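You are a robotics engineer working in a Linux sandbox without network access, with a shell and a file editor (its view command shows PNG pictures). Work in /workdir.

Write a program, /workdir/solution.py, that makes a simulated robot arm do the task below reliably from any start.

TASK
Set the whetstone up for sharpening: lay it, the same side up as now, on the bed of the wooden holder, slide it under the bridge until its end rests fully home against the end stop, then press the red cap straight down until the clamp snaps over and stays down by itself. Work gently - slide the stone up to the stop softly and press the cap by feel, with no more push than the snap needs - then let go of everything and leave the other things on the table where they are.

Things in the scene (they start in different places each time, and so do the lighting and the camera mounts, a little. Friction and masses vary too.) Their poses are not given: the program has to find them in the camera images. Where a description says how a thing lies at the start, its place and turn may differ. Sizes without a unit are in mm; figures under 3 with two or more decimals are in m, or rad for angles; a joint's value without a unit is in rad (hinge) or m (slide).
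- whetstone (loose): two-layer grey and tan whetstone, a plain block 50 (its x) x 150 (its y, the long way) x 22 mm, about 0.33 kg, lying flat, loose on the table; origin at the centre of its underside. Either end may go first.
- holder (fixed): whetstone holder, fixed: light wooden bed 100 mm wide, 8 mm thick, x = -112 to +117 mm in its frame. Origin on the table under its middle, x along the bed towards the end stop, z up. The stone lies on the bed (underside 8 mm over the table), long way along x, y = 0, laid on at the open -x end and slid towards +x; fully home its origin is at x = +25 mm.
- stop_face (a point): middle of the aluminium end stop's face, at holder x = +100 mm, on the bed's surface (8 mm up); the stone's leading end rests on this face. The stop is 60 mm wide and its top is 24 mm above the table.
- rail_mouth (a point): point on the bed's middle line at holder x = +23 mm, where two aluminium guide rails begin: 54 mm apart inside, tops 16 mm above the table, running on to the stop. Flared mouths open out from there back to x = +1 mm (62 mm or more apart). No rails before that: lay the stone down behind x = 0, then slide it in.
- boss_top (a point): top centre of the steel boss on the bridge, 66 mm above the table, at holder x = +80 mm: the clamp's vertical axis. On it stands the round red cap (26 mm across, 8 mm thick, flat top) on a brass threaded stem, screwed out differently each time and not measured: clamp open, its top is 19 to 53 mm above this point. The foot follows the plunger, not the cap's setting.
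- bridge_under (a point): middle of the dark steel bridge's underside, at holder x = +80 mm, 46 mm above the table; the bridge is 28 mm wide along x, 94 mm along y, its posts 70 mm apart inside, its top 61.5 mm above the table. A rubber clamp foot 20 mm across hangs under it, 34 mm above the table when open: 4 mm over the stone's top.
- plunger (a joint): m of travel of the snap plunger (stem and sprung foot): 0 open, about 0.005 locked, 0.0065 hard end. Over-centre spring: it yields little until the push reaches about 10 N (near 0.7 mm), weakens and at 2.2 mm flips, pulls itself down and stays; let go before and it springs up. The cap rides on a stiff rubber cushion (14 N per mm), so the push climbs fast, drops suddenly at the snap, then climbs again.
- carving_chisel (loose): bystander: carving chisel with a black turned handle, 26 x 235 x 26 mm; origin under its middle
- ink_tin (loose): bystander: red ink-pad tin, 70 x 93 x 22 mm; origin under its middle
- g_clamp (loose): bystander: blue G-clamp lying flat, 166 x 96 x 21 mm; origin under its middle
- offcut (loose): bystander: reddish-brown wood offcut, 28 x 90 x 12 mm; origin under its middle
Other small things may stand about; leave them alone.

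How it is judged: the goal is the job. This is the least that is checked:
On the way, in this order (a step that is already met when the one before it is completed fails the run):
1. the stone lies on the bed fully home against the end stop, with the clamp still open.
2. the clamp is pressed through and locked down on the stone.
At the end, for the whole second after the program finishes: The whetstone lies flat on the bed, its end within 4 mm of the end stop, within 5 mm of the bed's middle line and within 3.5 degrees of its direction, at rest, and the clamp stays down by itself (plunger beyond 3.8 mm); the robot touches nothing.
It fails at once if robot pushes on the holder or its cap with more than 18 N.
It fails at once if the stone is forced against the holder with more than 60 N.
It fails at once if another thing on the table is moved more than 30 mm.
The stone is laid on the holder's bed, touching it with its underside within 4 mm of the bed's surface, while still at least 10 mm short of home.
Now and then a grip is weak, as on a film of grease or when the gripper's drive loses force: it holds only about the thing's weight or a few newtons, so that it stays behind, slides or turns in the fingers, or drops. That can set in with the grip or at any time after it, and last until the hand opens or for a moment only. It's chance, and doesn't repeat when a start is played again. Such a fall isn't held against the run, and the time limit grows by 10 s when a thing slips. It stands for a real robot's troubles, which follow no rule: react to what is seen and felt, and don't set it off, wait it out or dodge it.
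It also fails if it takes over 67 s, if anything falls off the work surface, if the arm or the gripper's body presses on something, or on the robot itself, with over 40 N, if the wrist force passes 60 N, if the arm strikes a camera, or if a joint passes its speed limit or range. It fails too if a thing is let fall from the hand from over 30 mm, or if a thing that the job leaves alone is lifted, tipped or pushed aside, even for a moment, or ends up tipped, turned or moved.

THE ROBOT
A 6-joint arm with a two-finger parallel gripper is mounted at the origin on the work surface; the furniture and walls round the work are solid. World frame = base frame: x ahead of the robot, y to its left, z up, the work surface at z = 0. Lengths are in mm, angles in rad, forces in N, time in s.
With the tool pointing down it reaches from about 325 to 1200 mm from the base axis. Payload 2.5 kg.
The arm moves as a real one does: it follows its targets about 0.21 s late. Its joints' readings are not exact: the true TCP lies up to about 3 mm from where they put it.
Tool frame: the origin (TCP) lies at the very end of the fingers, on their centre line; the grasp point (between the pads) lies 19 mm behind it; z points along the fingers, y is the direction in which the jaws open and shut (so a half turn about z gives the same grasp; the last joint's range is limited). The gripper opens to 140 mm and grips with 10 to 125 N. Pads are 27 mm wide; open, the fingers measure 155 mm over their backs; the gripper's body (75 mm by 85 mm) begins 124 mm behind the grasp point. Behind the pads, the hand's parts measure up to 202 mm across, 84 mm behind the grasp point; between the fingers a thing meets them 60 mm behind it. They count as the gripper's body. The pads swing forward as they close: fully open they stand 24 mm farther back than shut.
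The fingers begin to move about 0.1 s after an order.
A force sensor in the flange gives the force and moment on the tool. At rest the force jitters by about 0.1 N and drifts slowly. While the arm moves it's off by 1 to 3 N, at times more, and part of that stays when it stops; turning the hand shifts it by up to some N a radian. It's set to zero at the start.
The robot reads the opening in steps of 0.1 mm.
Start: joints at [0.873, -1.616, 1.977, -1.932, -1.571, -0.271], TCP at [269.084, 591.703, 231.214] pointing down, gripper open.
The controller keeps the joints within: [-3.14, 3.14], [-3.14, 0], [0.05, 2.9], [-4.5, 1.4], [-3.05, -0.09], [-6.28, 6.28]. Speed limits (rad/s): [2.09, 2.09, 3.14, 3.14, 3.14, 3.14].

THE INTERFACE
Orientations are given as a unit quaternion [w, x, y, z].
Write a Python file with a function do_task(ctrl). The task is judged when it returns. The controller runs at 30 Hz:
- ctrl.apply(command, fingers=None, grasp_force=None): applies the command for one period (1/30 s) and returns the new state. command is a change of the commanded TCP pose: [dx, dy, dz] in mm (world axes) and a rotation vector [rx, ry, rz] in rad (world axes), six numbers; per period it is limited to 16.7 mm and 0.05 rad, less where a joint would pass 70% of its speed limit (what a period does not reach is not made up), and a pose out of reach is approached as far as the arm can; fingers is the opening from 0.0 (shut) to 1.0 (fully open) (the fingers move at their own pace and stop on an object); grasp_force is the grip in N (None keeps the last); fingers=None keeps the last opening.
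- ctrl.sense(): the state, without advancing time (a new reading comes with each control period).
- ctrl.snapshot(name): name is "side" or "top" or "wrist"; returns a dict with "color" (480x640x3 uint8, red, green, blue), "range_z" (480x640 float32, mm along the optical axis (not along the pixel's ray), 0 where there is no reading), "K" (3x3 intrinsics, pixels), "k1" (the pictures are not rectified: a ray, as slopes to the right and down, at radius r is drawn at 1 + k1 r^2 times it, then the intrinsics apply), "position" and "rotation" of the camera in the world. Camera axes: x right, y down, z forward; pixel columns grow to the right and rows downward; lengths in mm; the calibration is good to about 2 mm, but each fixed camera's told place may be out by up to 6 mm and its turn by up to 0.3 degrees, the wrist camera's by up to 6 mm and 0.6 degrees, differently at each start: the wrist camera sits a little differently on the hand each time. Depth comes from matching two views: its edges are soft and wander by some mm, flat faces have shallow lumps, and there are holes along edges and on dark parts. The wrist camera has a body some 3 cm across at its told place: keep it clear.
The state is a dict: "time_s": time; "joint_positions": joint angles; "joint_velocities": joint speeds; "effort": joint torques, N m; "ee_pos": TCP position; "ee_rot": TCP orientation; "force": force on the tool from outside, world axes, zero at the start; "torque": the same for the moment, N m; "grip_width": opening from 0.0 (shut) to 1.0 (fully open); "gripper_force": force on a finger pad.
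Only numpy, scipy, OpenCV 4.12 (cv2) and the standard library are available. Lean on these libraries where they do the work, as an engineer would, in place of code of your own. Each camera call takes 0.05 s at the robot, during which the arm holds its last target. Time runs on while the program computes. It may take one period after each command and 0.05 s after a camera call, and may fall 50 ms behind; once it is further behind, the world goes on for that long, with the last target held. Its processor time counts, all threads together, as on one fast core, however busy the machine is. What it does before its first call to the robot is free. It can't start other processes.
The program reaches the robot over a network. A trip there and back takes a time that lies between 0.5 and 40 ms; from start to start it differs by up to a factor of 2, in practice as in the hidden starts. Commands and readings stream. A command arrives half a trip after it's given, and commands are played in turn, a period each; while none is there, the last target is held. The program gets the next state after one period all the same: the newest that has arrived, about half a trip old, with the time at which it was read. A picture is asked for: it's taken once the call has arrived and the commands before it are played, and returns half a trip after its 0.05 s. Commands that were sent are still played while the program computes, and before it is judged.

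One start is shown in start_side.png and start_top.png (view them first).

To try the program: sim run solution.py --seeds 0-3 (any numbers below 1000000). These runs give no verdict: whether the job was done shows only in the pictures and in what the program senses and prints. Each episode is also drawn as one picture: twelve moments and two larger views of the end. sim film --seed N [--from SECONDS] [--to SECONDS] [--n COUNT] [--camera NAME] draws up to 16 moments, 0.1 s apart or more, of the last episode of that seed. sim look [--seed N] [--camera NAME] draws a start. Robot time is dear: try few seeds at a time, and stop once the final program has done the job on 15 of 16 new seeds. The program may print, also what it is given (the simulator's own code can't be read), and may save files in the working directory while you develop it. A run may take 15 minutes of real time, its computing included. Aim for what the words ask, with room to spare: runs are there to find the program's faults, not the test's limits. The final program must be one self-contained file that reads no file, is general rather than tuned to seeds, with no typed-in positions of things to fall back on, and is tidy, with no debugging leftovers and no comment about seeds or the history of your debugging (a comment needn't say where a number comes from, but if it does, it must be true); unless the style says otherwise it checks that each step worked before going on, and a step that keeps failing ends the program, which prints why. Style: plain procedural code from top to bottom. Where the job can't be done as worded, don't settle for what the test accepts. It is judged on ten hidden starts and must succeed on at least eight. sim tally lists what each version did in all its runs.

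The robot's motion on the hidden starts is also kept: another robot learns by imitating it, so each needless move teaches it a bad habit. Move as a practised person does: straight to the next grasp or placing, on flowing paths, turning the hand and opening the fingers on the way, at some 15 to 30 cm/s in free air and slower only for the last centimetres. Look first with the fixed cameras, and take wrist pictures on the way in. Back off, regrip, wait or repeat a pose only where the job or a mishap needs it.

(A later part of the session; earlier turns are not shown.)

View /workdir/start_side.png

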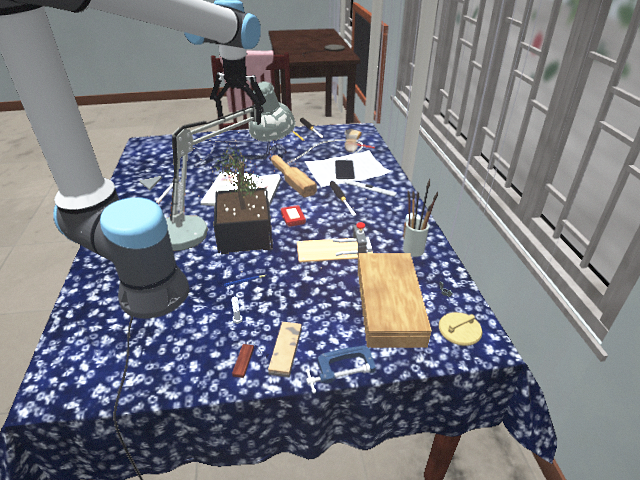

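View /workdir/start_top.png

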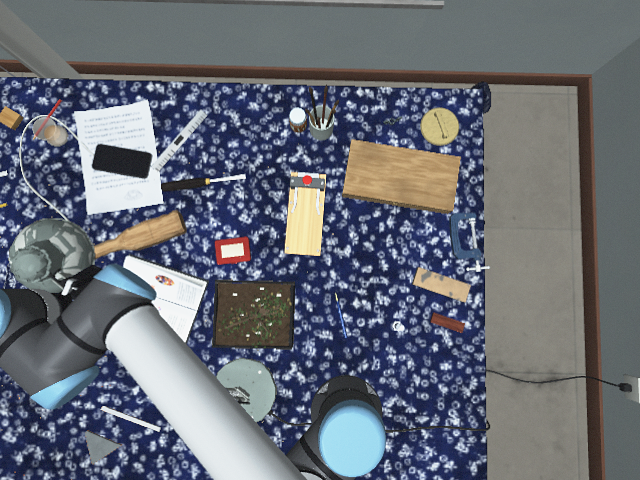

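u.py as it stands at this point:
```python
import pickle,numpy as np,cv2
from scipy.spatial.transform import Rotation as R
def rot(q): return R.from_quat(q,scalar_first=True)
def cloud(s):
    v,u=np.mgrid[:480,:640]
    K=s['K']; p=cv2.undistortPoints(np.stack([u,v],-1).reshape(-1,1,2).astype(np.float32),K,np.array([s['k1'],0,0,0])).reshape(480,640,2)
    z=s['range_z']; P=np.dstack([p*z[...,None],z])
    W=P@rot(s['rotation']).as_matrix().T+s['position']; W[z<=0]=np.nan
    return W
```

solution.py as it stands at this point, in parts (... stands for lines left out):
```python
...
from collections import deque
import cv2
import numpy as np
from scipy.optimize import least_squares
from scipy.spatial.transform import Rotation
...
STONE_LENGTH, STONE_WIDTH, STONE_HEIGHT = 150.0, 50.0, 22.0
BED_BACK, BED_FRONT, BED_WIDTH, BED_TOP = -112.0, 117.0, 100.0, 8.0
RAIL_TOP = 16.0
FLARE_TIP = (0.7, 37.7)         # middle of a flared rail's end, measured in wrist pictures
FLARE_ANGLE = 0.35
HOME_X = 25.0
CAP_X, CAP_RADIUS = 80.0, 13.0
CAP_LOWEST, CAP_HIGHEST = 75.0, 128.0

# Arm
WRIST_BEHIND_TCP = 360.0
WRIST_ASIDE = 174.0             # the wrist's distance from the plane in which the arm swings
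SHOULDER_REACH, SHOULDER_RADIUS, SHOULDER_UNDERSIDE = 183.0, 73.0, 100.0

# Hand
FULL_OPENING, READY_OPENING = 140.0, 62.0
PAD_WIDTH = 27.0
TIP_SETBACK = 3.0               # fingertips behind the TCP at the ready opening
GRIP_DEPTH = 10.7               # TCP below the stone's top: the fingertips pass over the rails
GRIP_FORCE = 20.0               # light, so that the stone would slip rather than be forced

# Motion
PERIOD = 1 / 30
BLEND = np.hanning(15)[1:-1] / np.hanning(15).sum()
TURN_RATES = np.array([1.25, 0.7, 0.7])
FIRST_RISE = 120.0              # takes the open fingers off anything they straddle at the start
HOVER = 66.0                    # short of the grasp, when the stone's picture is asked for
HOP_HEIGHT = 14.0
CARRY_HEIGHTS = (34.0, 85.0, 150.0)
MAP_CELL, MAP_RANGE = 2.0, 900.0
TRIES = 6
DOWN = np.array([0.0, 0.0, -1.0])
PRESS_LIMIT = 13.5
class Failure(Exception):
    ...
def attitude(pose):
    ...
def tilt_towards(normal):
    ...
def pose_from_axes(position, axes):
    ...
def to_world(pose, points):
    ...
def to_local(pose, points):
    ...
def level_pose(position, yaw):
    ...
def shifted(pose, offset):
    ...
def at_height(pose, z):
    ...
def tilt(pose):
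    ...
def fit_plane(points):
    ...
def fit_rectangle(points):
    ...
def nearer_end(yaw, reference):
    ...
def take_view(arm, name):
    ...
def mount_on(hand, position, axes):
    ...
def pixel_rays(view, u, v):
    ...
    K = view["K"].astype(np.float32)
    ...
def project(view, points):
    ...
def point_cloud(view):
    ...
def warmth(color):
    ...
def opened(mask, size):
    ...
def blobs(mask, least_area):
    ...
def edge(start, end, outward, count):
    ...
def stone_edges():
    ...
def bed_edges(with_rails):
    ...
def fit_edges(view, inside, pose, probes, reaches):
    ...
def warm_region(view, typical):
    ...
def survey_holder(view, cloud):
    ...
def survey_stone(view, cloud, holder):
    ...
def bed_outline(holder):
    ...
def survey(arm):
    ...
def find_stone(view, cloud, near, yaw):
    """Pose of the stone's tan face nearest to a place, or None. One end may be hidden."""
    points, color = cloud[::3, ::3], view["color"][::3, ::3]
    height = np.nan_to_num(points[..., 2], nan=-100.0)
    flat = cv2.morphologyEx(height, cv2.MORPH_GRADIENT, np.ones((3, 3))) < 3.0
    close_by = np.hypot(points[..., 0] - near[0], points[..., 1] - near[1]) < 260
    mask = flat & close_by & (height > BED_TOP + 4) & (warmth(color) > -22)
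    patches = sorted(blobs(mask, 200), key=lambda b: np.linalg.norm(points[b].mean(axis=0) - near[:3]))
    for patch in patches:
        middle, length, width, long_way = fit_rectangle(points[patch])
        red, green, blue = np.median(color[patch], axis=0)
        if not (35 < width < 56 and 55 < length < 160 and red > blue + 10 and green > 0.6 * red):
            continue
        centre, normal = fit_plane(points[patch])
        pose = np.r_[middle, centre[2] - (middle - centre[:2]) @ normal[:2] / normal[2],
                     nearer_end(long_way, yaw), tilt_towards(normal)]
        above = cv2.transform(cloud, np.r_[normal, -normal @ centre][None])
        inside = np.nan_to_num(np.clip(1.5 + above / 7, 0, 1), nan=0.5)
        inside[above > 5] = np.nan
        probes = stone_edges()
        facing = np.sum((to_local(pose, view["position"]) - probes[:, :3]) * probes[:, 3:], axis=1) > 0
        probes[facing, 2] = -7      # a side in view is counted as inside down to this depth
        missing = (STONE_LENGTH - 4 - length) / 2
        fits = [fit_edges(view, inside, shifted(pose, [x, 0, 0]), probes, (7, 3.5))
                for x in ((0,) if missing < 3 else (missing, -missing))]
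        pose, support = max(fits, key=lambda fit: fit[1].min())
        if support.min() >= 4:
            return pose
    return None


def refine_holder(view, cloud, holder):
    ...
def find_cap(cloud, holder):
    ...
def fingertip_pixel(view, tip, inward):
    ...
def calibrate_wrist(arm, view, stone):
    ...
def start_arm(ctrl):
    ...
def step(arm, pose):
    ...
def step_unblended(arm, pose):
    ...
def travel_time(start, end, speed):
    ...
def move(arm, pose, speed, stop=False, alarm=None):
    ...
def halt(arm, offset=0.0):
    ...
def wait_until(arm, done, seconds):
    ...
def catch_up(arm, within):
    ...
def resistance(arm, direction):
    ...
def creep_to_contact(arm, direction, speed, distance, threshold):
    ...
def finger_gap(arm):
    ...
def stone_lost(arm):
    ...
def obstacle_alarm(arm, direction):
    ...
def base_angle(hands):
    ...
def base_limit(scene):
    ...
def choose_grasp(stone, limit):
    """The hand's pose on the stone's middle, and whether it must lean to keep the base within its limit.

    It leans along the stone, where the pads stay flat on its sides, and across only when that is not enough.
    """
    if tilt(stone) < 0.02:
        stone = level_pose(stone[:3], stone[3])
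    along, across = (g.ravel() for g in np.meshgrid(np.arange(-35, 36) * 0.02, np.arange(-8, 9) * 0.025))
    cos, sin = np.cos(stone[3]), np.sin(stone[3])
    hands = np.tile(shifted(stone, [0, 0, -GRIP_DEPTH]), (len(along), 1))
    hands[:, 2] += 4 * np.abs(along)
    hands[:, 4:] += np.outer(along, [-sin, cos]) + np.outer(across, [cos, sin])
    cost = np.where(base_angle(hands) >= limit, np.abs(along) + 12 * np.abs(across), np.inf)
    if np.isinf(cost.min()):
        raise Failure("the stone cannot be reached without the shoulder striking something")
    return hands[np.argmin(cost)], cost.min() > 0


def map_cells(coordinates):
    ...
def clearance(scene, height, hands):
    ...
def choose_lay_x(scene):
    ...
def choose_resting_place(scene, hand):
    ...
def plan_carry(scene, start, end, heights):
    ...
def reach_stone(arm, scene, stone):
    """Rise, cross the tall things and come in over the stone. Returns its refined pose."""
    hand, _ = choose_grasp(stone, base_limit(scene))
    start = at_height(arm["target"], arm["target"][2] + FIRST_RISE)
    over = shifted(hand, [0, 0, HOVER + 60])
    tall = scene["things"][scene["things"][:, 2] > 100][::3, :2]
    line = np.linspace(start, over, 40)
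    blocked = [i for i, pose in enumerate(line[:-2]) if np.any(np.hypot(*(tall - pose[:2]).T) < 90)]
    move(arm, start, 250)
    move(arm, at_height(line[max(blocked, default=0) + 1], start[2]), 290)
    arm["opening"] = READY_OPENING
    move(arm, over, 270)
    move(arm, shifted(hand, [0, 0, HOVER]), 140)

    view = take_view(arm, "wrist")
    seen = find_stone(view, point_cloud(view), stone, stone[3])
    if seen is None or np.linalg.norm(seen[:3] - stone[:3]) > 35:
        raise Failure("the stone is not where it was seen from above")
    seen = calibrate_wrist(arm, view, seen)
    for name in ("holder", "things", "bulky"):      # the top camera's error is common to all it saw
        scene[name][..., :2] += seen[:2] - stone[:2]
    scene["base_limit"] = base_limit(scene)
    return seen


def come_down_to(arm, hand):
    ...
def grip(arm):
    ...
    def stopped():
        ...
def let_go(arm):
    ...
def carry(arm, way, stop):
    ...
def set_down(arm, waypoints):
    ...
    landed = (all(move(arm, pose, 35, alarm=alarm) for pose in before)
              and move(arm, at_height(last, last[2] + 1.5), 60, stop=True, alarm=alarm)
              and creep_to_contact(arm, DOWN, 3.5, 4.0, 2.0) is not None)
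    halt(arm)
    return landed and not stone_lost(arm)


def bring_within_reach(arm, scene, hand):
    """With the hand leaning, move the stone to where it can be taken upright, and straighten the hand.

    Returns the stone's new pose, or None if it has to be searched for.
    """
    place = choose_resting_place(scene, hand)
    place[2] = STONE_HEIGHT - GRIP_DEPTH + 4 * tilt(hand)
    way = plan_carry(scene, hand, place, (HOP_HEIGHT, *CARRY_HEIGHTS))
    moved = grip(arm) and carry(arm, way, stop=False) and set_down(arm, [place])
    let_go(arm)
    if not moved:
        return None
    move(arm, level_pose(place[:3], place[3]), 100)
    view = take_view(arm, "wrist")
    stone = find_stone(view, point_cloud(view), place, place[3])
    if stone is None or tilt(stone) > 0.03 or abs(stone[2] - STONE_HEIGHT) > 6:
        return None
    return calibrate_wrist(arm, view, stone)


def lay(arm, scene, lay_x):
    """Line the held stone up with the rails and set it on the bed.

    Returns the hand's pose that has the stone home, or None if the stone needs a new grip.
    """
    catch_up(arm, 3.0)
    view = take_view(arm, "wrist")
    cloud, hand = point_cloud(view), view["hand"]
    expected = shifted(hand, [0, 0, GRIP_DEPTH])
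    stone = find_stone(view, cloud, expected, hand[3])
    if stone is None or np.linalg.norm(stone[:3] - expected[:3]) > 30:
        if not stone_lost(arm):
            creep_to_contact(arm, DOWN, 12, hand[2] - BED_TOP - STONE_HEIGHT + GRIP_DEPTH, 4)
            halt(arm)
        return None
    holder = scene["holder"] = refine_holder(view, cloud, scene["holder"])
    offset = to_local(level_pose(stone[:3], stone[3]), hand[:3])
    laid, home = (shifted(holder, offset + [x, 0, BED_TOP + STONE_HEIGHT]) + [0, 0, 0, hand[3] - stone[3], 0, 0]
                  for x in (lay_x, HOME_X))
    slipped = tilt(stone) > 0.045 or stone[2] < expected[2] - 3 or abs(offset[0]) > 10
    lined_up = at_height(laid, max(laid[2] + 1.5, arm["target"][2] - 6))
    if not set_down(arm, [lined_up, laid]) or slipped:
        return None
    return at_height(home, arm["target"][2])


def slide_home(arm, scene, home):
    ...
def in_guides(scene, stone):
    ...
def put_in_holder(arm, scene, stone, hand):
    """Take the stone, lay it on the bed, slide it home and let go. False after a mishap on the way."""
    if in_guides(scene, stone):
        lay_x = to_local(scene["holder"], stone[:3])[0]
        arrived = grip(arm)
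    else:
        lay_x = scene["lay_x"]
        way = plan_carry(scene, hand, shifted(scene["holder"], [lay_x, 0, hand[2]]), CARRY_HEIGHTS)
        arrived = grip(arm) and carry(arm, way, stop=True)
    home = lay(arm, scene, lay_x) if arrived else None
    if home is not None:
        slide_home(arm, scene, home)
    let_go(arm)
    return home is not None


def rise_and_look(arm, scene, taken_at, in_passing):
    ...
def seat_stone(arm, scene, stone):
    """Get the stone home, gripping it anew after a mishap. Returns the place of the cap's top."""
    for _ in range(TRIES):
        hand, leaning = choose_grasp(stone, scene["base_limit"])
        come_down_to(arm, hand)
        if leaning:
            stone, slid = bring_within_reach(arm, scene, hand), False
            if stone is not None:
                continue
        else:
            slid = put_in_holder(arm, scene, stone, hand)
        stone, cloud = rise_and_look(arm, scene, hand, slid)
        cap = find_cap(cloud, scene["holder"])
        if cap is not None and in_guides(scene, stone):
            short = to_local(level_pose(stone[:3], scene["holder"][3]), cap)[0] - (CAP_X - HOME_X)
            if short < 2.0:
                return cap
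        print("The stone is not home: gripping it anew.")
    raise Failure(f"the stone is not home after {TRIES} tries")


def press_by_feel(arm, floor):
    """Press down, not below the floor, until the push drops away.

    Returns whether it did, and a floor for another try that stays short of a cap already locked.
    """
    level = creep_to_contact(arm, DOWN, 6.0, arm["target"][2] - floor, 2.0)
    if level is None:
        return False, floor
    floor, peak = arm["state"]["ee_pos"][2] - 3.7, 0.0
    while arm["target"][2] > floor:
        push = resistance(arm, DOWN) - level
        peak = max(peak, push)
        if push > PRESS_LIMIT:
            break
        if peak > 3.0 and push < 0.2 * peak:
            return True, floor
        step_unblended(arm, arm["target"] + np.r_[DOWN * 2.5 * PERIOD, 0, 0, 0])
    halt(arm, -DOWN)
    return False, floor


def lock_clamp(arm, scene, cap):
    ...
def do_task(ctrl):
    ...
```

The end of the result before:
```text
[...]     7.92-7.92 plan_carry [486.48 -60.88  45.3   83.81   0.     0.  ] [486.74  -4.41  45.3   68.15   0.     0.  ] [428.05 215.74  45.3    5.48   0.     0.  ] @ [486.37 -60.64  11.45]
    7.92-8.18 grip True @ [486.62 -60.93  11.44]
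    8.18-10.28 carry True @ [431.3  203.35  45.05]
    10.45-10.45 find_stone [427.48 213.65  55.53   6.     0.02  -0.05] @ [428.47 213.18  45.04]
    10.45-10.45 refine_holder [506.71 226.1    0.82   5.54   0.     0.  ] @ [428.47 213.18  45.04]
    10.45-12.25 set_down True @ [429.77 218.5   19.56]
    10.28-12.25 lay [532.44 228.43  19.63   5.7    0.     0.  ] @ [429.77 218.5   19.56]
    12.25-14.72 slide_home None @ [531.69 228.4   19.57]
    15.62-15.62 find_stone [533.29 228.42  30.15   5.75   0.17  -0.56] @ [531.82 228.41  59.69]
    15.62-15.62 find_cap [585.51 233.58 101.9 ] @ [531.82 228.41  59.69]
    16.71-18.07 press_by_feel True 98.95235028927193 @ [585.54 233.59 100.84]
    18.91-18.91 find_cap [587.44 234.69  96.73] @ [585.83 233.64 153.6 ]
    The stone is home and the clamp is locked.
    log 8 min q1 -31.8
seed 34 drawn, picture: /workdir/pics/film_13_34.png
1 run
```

```bash
cd /workdir; cat > e.py <<'E'
import pickle,numpy as np,solution as s,cv2,glob
from u import cloud
np.set_printoptions(suppress=True,linewidth=220,precision=2)
S=pickle.load(open('d/ex_0.pk','rb')); W=cloud(S['fly']); m=(W[...,0]>150)&(W[...,0]<350)&(W[...,1]>100)&(W[...,1]<260)&(W[...,2]<335)&(S['fly']['color'][...,1]>60); print('plant',np.percentile(W[m][:,2],[90,99,99.9]))
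W=cloud(S['side']); m=(W[...,0]>150)&(W[...,0]<350)&(W[...,1]>100)&(W[...,1]<350)&(W[...,2]<335)&(S['side']['color'][...,1]>S['side']['color'][...,2].astype(int)+15); print('plant',np.percentile(W[m][:,2],[90,99,100]))
class C:
    def snapshot(c,n): return c.d
c=C()
fe=s.fit_edges
def spy(view,inside,pose,probes,reaches):
    p,sup=fe(view,inside,pose,probes,reaches)
    lines=probes[:,None,:3]+np.linspace(-4,4,41)[:,None]*probes[:,None,3:]
    pr=cv2.remap(inside,s.project(view,s.to_world(p,lines)),None,1,borderValue=np.nan); o=(2*pr.mean(1)-1)*4; ok=np.isfinite(o)&(pr[:,0]>.8)&(pr[:,-1]<.2)
    f=lambda m: round(float(np.median(o[m&ok])),2) if (m&ok).sum()>2 else None
    print('   front',f(probes[:,3]>.5),'rear',f(probes[:,3]<-.5),'L',f(probes[:,4]>.5),'R',f(probes[:,4]<-.5),sup); return p,sup
s.fit_edges=spy
for k in (0,1,3,5,7,8):
    D=pickle.load(open(f'd/run_{k}.pk','rb')); E=[e for e in D['E'] if e[0]=='find_stone']; print(k)
    for e,sn in zip(E,D['S'][2:]):
        c.d=sn[2]; v=s.take_view({'ctrl':c},'wrist'); s.find_stone(v,s.point_cloud(v),e[3],e[3][3])
    L=D['L']; t=[e for e in D['E'] if e[0]=='press_by_feel'][0]; m=L[(L[:,0]>t[1])&(L[:,0]<t[2]+.5)]; f=m[:,9]-np.median(m[:10,9]); i=np.argmax(f>1)
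    cap=[e[3] for e in D['E'] if e[0]=='find_cap' and e[3] is not None][0]
    print('  peak',f.max().round(1),'contact-cap',(m[i,6]-cap[2]).round(2),'deepest',(m[i,6]-m[:,6].min()).round(2))
E
python3 e.py
```

```text
plant [250.16 302.92 325.31]
plant [170.86 261.95 273.42]
0
   front -1.5 rear -0.86 L -0.55 R -0.75 [22 36 36]
   front -1.03 rear -1.09 L -0.43 R -0.52 [28 16 26]
   front None rear 0.07 L -0.65 R -0.42 [14 27 28]
   front None rear None L -0.7 R -0.54 [ 0 27 27]
  peak 4.5 contact-cap 1.85 deepest 3.66
1
   front -0.83 rear -0.84 L -0.56 R -0.93 [28 36 36]
   front -0.01 rear None L -0.68 R -0.34 [16 14 26]
   front None rear -0.04 L -0.36 R -0.44 [14 28 27]
   front None rear None L -0.41 R -0.44 [ 0 27 27]
  peak 4.7 contact-cap 1.35 deepest 2.31
3
   front -0.95 rear -1.02 L -0.7 R -0.68 [28 36 36]
   front -0.06 rear None L -0.54 R -0.4 [14 14 26]
   front None rear 0.03 L -0.46 R -0.4 [14 27 28]
   front None rear None L -0.49 R -0.38 [ 0 27 27]
  peak 4.6 contact-cap 1.74 deepest 2.29
5
   front -0.58 rear -1.66 L -0.43 R -0.52 [27 36 36]
   front -0.52 rear -0.84 L -0.54 R -0.54 [28 36 36]
   front -0.35 rear -0.69 L -0.61 R -0.37 [21 14 25]
   front None rear 0.07 L -0.46 R -0.5 [14 28 28]
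   front None rear None L -0.49 R -0.55 [ 0 27 27]
  peak 4.7 contact-cap 1.3 deepest 2.29
7
   front -1.26 rear -0.57 L -0.63 R -0.65 [26 36 36]
   front 0.01 rear None L -0.68 R -0.52 [14 30 36]
   front -1.1 rear -1.64 L -0.91 R -0.43 [25 14 27]
   front None rear 0.05 L -0.51 R -0.52 [14 27 27]
   front None rear None L -0.5 R -0.57 [ 0 27 27]
  peak 5.2 contact-cap 1.85 deepest 2.35
8
   front -1.05 rear -0.86 L -0.38 R -0.29 [28 36 36]
   front -0.45 rear -0.63 L -0.44 R -0.44 [28 34 36]
   front -0.1 rear -0.82 L -0.53 R -0.32 [18 15 26]
   front None rear 0.01 L -0.51 R -0.53 [14 28 28]
   front None rear None L -0.44 R -0.66 [ 0 27 27]
  peak 4.6 contact-cap 0.92 deepest 2.39
```

```bash
cd /workdir; cat > e2.py <<'E'
from u import *
import glob
S=pickle.load(open('d/ex_0.pk','rb')); s=S['fly']; s['range_z']=cv2.medianBlur(s['range_z'],5); W=cloud(s); c=s['color'].astype(int)
m=(W[...,0]>150)&(W[...,0]<350)&(W[...,1]>100)&(W[...,1]<350)&(c[...,1]>c[...,2]+20)&(cv2.erode(s['range_z'],np.ones((15,15)))>235)
P=W[m]; print(len(P),np.percentile(P[:,2],[50,90,99,100]),P[np.argsort(-P[:,2])[:3]].round())
for f in sorted(glob.glob('d/run_*')):
    s=pickle.load(open(f,'rb'))['S'][1][2]; W=cloud(s); P=W[(W[...,0]>190)&(W[...,0]<350)&(W[...,1]>140)&(W[...,1]<270)&(W[...,2]<400)]; print(np.sort(P[:,2])[[-20,-3]].round(),P[np.argsort(-P[:,2])[:20]].mean(0).round())
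E
python3 e2.py
```

```text
119 [152.50377222 170.89753908 208.60981948 227.97952501] [[288. 215. 228.]
 [284. 211. 216.]
 [300. 230. 177.]]
[278. 296.] [263. 203. 285.]
[272. 283.] [266. 206. 277.]
[279. 290.] [258. 197. 284.]
[275. 281.] [263. 208. 278.]
[279. 290.] [258. 197. 284.]
[278. 284.] [267. 197. 281.]
[279. 290.] [258. 197. 284.]
[280. 295.] [266. 206. 286.]
[277. 290.] [263. 194. 282.]
```

```bash
cd /workdir; python3 - <<'E'
s=open('solution.py').read()
def rep(a,b):
    global s
    assert s.count(a)==1,a
    s=s.replace(a,b)
rep('GRIP_FORCE = 20.0','SLIGHT_LEAN = 0.09              # leaning no more than this, the hand still fits at the holder\nGRIP_FORCE = 20.0')
rep('''        probes[facing, 2] = -7      # a side in view is counted as inside down to this depth
''','''        probes[facing, 2] = -7                  # a side in view is counted as inside down to this depth
        probes[:, :3] -= 0.7 * probes[:, 3:]    # soft depth edges make the face look this much smaller
''')
rep('''middle, and whether it must lean to keep the base within its limit.

    It leans along the stone, where the pads stay flat on its sides, and across only when that is not enough.
    """
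    if tilt(stone) < 0.02:
        stone = level_pose(stone[:3], stone[3])
''','''middle, leaning no more than keeps the base within its limit.

    It leans along the stone, where the pads stay flat on its sides, and across only when that is not enough.
    """
''')
rep('''    hands[:, 2] += 4 * np.abs(along)
''','''    hands[:, 2] += np.interp(np.abs(along), [0, SLIGHT_LEAN, 0.7], [0, 1.0, 3.0])   # one corner of the pads dips
''')
rep("return hands[np.argmin(cost)], cost.min() > 0","return hands[np.argmin(cost)]")
rep("hand, _ = choose_grasp","hand = choose_grasp")
rep('def bring_within_reach(arm, scene, hand)','def bring_within_reach(arm, scene, stone, hand)')
rep("place[2] = STONE_HEIGHT - GRIP_DEPTH + 4 * tilt(hand)","place[2] += STONE_HEIGHT - stone[2]")
rep('''    laid, home = (shifted(holder, offset + [x, 0, BED_TOP + STONE_HEIGHT]) + [0, 0, 0, hand[3] - stone[3], 0, 0]
                  for x in (lay_x, HOME_X))
''','''    turn = np.r_[0, 0, 0, hand[3] - stone[3], arm["target"][4:]]
    laid, home = (shifted(holder, offset + [x, 0, BED_TOP + STONE_HEIGHT]) + turn for x in (lay_x, HOME_X))
''')
rep('expected[2] - 3 ','expected[2] - 4 ')
rep('''        way = plan_carry(scene, hand, shifted(scene["holder"], [lay_x, 0, hand[2]]), CARRY_HEIGHTS)
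''','''        over_bed = shifted(scene["holder"], [lay_x, 0, hand[2]])
        over_bed[4:] = Rotation.from_euler("z", over_bed[3] - hand[3]).apply([*(hand - stone)[4:], 0])[:2]
        way = plan_carry(scene, hand, over_bed, CARRY_HEIGHTS)
''')
rep('''        hand, leaning = choose_grasp(stone, scene["base_limit"])
        come_down_to(arm, hand)
        if leaning:
            stone, slid = bring_within_reach(arm, scene, hand), False
''','''        if tilt(stone) < 0.02:
            stone = level_pose(stone[:3], stone[3])
        hand = choose_grasp(stone, scene["base_limit"])
        come_down_to(arm, hand)
        if tilt(hand - stone) > SLIGHT_LEAN:
            stone, slid = bring_within_reach(arm, scene, stone, hand), False
''')
rep('''            if short < 2.0:
                return cap
''','''            if short < 1.5:
                return cap
            scene["holder"] = shifted(scene["holder"], [to_local(scene["holder"], cap)[0] - CAP_X, 0, 0])
''')
rep('''        if peak > 3.0 and push < 0.2 * peak:
''','''        if peak > 3.0 and push < 0.2 * peak and touch - arm["state"]["ee_pos"][2] > SNAP_TRAVEL:
''')
rep('''    floor, peak = arm["state"]["ee_pos"][2] - 3.7, 0.0
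''','''    touch, peak = arm["state"]["ee_pos"][2], 0.0
    floor = touch - 3.7
''')
rep('CAP_LOWEST, CAP_HIGHEST = 75.0, 128.0\n','CAP_LOWEST, CAP_HIGHEST = 75.0, 128.0\nSNAP_TRAVEL = 2.2\n')
open('solution.py','w').write(s)
E
cat > inj.py <<'E'

_inj=open('/workdir/inj.txt').read().split()   # function, call number, step, length
_cnt={'n':0,'k':None}
_g=globals()[_inj[0]]
def _h(*a,**k):
    _cnt['n']+=1
    if _cnt['n']==int(_inj[1]): _cnt['k']=0
    return _g(*a,**k)
globals()[_inj[0]]=_h
_ap=_Ctrl.apply
def _ap2(s,cmd,**k):
    if _cnt['k'] is not None:
        _cnt['k']+=1
        if int(_inj[2])<=_cnt['k']<int(_inj[2])+int(_inj[3]) and k['fingers']==0: k['fingers']=53/140
    return _ap(s,cmd,**k)
_Ctrl.apply=_ap2
E
cat solution.py wrap.py > dbg.py;  cat dbg.py inj.py > dbgi.py
sim run dbg.py --seeds 34
echo carry 1 46 8 > inj.txt; sim run dbgi.py --seeds 12
echo slide_home 1 22 10 > inj.txt; sim run dbgi.py --seeds 3
echo carry 1 1 16 > inj.txt; sim run dbgi.py --seeds 29
```

```text
seed 34: ran (18.18 s)
  peaks (forces smoothed over 0.04 s; joint_speed as a share of its limit): {'wrist_N': 6.35, 'joint_speed': 0.43}
  printed:
    0.00-0.00 survey . [ 492.55 -113.51   22.     83.85    0.      0.  ] @ [269.09 591.69 231.21]
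    0.00-0.00 base_limit -0.5296239117297422 @ [269.09 591.69 231.21]
    0.00-0.00 choose_grasp [ 492.55 -113.51   12.19   83.85   -4.56    0.49] @ [269.09 591.69 231.21]
    3.95-3.95 find_stone [ 494.44 -113.37   25.34   83.66   -0.29   -0.37] @ [491.31 -95.58 136.98]
    3.95-3.95 calibrate_wrist [ 496.65 -110.96   22.     83.66    0.      0.  ] @ [491.31 -95.58 136.98]
    3.95-3.95 base_limit -0.5654908638103437 @ [491.31 -95.58 136.98]
    3.95-3.95 choose_grasp [ 496.65 -110.96   11.52   83.66   -1.14    0.13] @ [491.31 -95.58 136.98]
    5.28-5.28 plan_carry [ 496.65 -110.96   45.3    83.66   -1.14    0.13] [482.98 -45.71  45.3   68.03  -0.93   0.33] [428.27 215.29  45.3    5.48  -0.11   1.14] @ [ 496.58 -110.88   12.22]
    5.28-5.55 grip True @ [ 496.83 -111.05   11.74]
    5.55-7.88 carry True @ [430.94 202.56  45.12]
    8.05-8.05 find_stone [428.15 213.22  55.04   6.21  -0.09  -0.  ] @ [428.55 212.66  45.05]
    8.05-8.05 refine_holder [506.39 226.14   0.54   5.53   0.     0.  ] @ [428.55 212.66  45.05]
    8.05-9.78 set_down True @ [428.87 218.46  20.  ]
    7.88-9.78 lay [531.57 228.38  20.09   5.38  -0.11   1.14] @ [428.87 218.46  20.  ]
    9.78-12.58 slide_home None @ [531.66 228.44  19.89]
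    13.48-13.48 find_stone [532.14 228.41  29.86   5.25  -0.09  -0.51] @ [531.79 228.45  59.9 ]
    13.48-13.48 find_cap [585.27 233.73 101.62] @ [531.79 228.45  59.9 ]
    14.55-15.98 press_by_feel True 99.07704102843715 @ [585.27 233.74 100.57]
    16.82-16.82 find_cap [585.8  233.42  96.51] @ [585.59 233.78 153.32]
    The stone is home and the clamp is locked.
    log 9 min q1 -31.8
seed 34 drawn, picture: /workdir/pics/film_14_34.png
1 run
seed 12: ran (21.76 s)
  peaks (forces smoothed over 0.04 s; joint_speed as a share of its limit): {'wrist_N': 14.37, 'joint_speed': 0.33}
  printed:
    0.00-0.00 survey . [463.66 -62.75  22.   -96.09   0.     0.  ] @ [269.07 591.71 231.21]
    Something stands behind the bed: laying the stone with its end at x = 19.
    0.00-0.00 base_limit -0.5395195716269696 @ [269.07 591.71 231.21]
    0.00-0.00 choose_grasp [463.66 -62.75  11.3  -96.09   0.     0.  ] @ [269.07 591.71 231.21]
    3.86-3.86 find_stone [468.3  -72.26  28.21 -96.39  -0.24  -0.53] @ [462.1  -55.63 137.71]
    3.86-3.86 calibrate_wrist [465.66 -68.32  22.   -96.39   0.     0.  ] @ [462.1  -55.63 137.71]
    3.86-3.86 base_limit -0.5511237863066163 @ [462.1  -55.63 137.71]
    3.86-3.86 choose_grasp [465.66 -68.32  11.3  -96.39   0.     0.  ] @ [462.1  -55.63 137.71]
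    5.19-5.19 plan_carry [465.66 -68.32  45.3  -96.39   0.     0.  ] [457.33 -25.22  45.3  -79.01   0.     0.  ] [424.  147.2  45.3  -9.5   0.    0. ] @ [465.6  -68.31  12.01]
    5.19-5.46 grip True @ [465.87 -68.44  11.53]
    5.46-6.66 carry False @ [464.42 -60.81  69.01]
    7.83-7.83 find_stone [464.28 -68.13  22.1  -96.47   0.02   0.16] @ [465.31 -65.26 118.88]
    7.83-7.83 find_cap None @ [465.31 -65.26 118.88]
    The stone is not home: gripping it anew.
    7.83-7.83 choose_grasp [464.28 -68.13  11.4  -96.47   0.     0.  ] @ [465.31 -65.26 118.88]
    9.53-9.53 plan_carry [464.28 -68.13  45.3  -96.47   0.     0.  ] [462.02   5.25  45.3  -66.03   0.     0.  ] [424.  147.2  45.3  -9.5   0.    0. ] @ [464.24 -68.13  12.12]
    9.53-9.79 grip True @ [464.53 -68.26  11.66]
    9.79-11.79 carry True @ [426.83 136.59  45.11]
    11.96-11.96 find_stone [424.09 145.41  55.32 -10.2   -0.08   0.08] @ [424.39 145.02  45.11]
    11.96-11.96 refine_holder [478.29 138.35  -0.14  -9.52   0.     0.  ] @ [424.39 145.02  45.11]
    11.96-13.56 set_down True @ [423.22 147.57  19.78]
    11.79-13.56 lay [503.15 134.19  19.79  -9.59   0.     0.  ] @ [423.22 147.57  19.78]
    13.56-16.09 slide_home None @ [503.37 134.13  19.81]
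    17.09-17.09 find_stone [503.59 133.44  30.05  -9.92  -0.37   0.06] @ [503.57 134.13  73.33]
    17.09-17.09 find_cap [556.84 125.72 114.46] @ [503.57 134.13  73.33]
    18.16-19.56 press_by_feel True 112.12420653032538 @ [556.86 125.71 113.59]
    20.39-20.39 find_cap [557.86 124.14 109.68] @ [557.19 125.69 166.19]
    The stone is home and the clamp is locked.
    log 10 min q1 -30.1
seed 12 drawn, picture: /workdir/pics/film_15_12.png
1 run
seed 3: ran (24.45 s)
  peaks (forces smoothed over 0.04 s; joint_speed as a share of its limit): {'wrist_N': 8.6, 'joint_speed': 0.33}
  printed:
    0.00-0.00 survey . [464.65 -18.65  22.   -56.16   0.     0.  ] @ [269.07 591.71 231.21]
    0.00-0.00 base_limit -0.5364060081183528 @ [269.07 591.71 231.21]
    0.00-0.00 choose_grasp [464.65 -18.65  11.3  -56.16   0.     0.  ] @ [269.07 591.71 231.21]
    3.72-3.72 find_stone [468.63 -15.22  26.06 -56.15   0.03  -0.32] @ [463.14 -12.25 138.29]
    3.72-3.72 calibrate_wrist [466.39 -14.66  22.   -56.15   0.     0.  ] @ [463.14 -12.25 138.29]
    3.72-3.72 base_limit -0.543706324367706 @ [463.14 -12.25 138.29]
    3.72-3.72 choose_grasp [466.39 -14.66  11.3  -56.15   0.     0.  ] @ [463.14 -12.25 138.29]
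    5.05-5.05 plan_carry [466.39 -14.66  45.3  -56.15   0.     0.  ] [464.42  19.46  45.3  -45.29   0.     0.  ] [456.55 155.95  45.3   -1.85   0.     0.  ] @ [466.35 -14.65  12.02]
    5.05-5.32 grip True @ [466.56 -14.74  11.5 ]
    5.32-6.88 carry True @ [457.29 142.96  45.12]
    7.05-7.05 find_stone [456.63 153.83  55.63  -2.34   0.     0.06] @ [456.47 153.28  45.07]
    7.05-7.05 refine_holder [535.08 154.24  -0.1   -1.73   0.     0.  ] @ [456.47 153.28  45.07]
    7.05-8.58 set_down True @ [456.71 156.5   19.59]
    6.88-8.58 lay [559.85 153.37  19.62  -2.     0.     0.  ] @ [456.71 156.5   19.59]
    8.58-12.38 slide_home None @ [563.51 153.25  19.89]
    13.15-13.15 find_stone [533.71 154.33  30.25  -1.97  -0.08   0.06] @ [563.44 153.24  44.86]
    13.15-13.15 find_cap [614.82 151.47  88.22] @ [563.44 153.24  44.86]
    The stone is not home: gripping it anew.
    13.15-13.15 choose_grasp [533.71 154.33  19.55  -1.97   0.     0.  ] @ [563.44 153.24  44.86]
    14.62-14.88 grip True @ [533.92 154.3   19.82]
    14.88-14.88 find_stone [534.95 154.31  30.2   -1.76  -0.15   0.05] @ [533.92 154.3   19.82]
    14.88-14.88 refine_holder [535.   154.34   0.13  -1.77   0.     0.  ] @ [533.92 154.3   19.82]
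    14.88-16.02 set_down True @ [532.6  154.37  19.85]
    14.88-16.02 lay [558.95 153.58  19.87  -1.98   0.     0.  ] @ [532.6  154.37  19.85]
    16.02-18.95 slide_home None @ [562.09 153.47  19.69]
    19.72-19.72 find_stone [560.33 153.56  30.23  -1.96  -0.09   0.  ] @ [561.99 153.46  44.72]
    19.72-19.72 find_cap [614.27 151.41  88.2 ] @ [561.99 153.46  44.72]
    20.82-22.25 press_by_feel True 85.62629154988556 @ [614.27 151.4   87.12]
    23.08-23.08 find_cap [615.62 151.89  83.37] @ [614.6  151.41 139.9 ]
    The stone is home and the clamp is locked.
    log 11 min q1 -24.2
seed 3 drawn, picture: /workdir/pics/film_16_3.png
1 run
seed 29: ran (24.24 s)
  peaks (forces smoothed over 0.04 s; joint_speed as a share of its limit): {'wrist_N': 39.62, 'joint_speed': 0.52}
  printed:
    0.00-0.00 survey . [ 383.64 -183.04   22.     57.71    0.      0.  ] @ [269.09 591.7  231.21]
    0.00-0.00 base_limit -0.5329547917434604 @ [269.09 591.7  231.21]
    0.00-0.00 choose_grasp [ 383.64 -183.04   13.32   57.71  -19.37   12.24] @ [269.09 591.7  231.21]
    4.06-4.06 find_stone [ 386.63 -186.53   27.59   57.93   -0.17   -0.16] @ [ 407.1  -137.19  128.59]
    4.06-4.06 calibrate_wrist [ 386.32 -186.61   22.     57.93    0.      0.  ] @ [ 407.1  -137.19  128.59]
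    4.06-4.06 base_limit -0.5488733375639001 @ [ 407.1  -137.19  128.59]
    4.06-4.06 choose_grasp [ 386.32 -186.61   13.25   57.93  -18.45   11.56] @ [ 407.1  -137.19  128.59]
    5.36-5.36 plan_carry [ 386.32 -186.61   25.3    57.93  -18.45   11.56] [ 402.32 -162.61   25.3    57.93  -18.45   11.56] [466.32 -66.61  25.3   57.93 -18.45  11.56] @ [ 386.46 -186.27   14.13]
    5.36-5.62 grip True @ [ 386.64 -186.81   13.6 ]
    5.62-6.42 carry True @ [ 418.25 -139.33   24.9 ]
    6.42-6.86 set_down False @ [462.46 -76.    23.48]
    8.03-8.03 find_stone [ 444.87 -102.64   22.04   57.99    0.18    0.22] @ [455.52 -84.19  91.2 ]
    8.03-8.03 find_cap None @ [455.52 -84.19  91.2 ]
    The stone is not home: gripping it anew.
    8.03-8.03 choose_grasp [ 444.87 -102.64   12.37   57.99   -4.86    3.04] @ [455.52 -84.19  91.2 ]
    9.53-9.53 plan_carry [ 444.87 -102.64   25.3    57.99   -4.86    3.04] [450.87 -96.64  25.3   57.99  -4.86   3.04] [474.87 -72.64  25.3   57.99  -4.86   3.04] @ [ 444.85 -102.53   13.3 ]
    9.53-9.79 grip True @ [ 445.18 -102.86   12.71]
    9.79-10.16 carry True @ [ 444.8  -102.03   15.01]
    10.16-11.22 set_down True @ [474.65 -72.55  12.8 ]
    11.56-11.56 find_stone [473.85 -73.28  21.62  58.13   0.06   0.08] @ [474.6  -72.53  12.81]
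    11.56-11.56 calibrate_wrist [473.9  -73.14  22.    58.13   0.     0.  ] @ [474.6  -72.53  12.81]
    11.56-11.56 choose_grasp [473.9  -73.14  11.3   58.13   0.     0.  ] @ [474.6  -72.53  12.81]
    12.05-12.05 plan_carry [473.9  -73.14  45.3   58.13   0.     0.  ] [477.43 -34.23  45.3   45.65   0.     0.  ] [491.55 121.4   45.3   -4.27   0.     0.  ] @ [474.13 -72.9   11.74]
    12.05-12.32 grip True @ [474.19 -73.33  11.57]
    12.32-14.02 carry True @ [490.37 109.45  45.1 ]
    14.18-14.18 find_stone [491.02 119.45  55.26  -3.02  -0.03  -0.21] @ [491.   119.01  45.02]
    14.18-14.18 refine_holder [572.51 118.17   0.46  -4.07   0.     0.  ] @ [491.   119.01  45.02]
    14.18-15.95 set_down True @ [494.51 123.48  19.65]
    14.02-15.95 lay [597.45 116.15  19.69  -4.55   0.     0.  ] @ [494.51 123.48  19.65]
    15.95-18.68 slide_home None @ [597.52 116.19  19.75]
    19.48-19.48 find_stone [597.71 116.78  30.05  -4.16   0.05  -0.41] @ [597.54 116.19  48.38]
    19.48-19.48 find_cap [651.72 111.42  89.58] @ [597.54 116.19  48.38]
    20.58-22.05 press_by_feel True 86.9722237078914 @ [651.72 111.43  88.4 ]
    22.88-22.88 find_cap [650.19 107.98  84.74] @ [652.03 111.41 141.86]
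    The stone is home and the clamp is locked.
    log 12 min q1 -31.2
seed 29 drawn, picture: /workdir/pics/film_17_29.png
1 run
```

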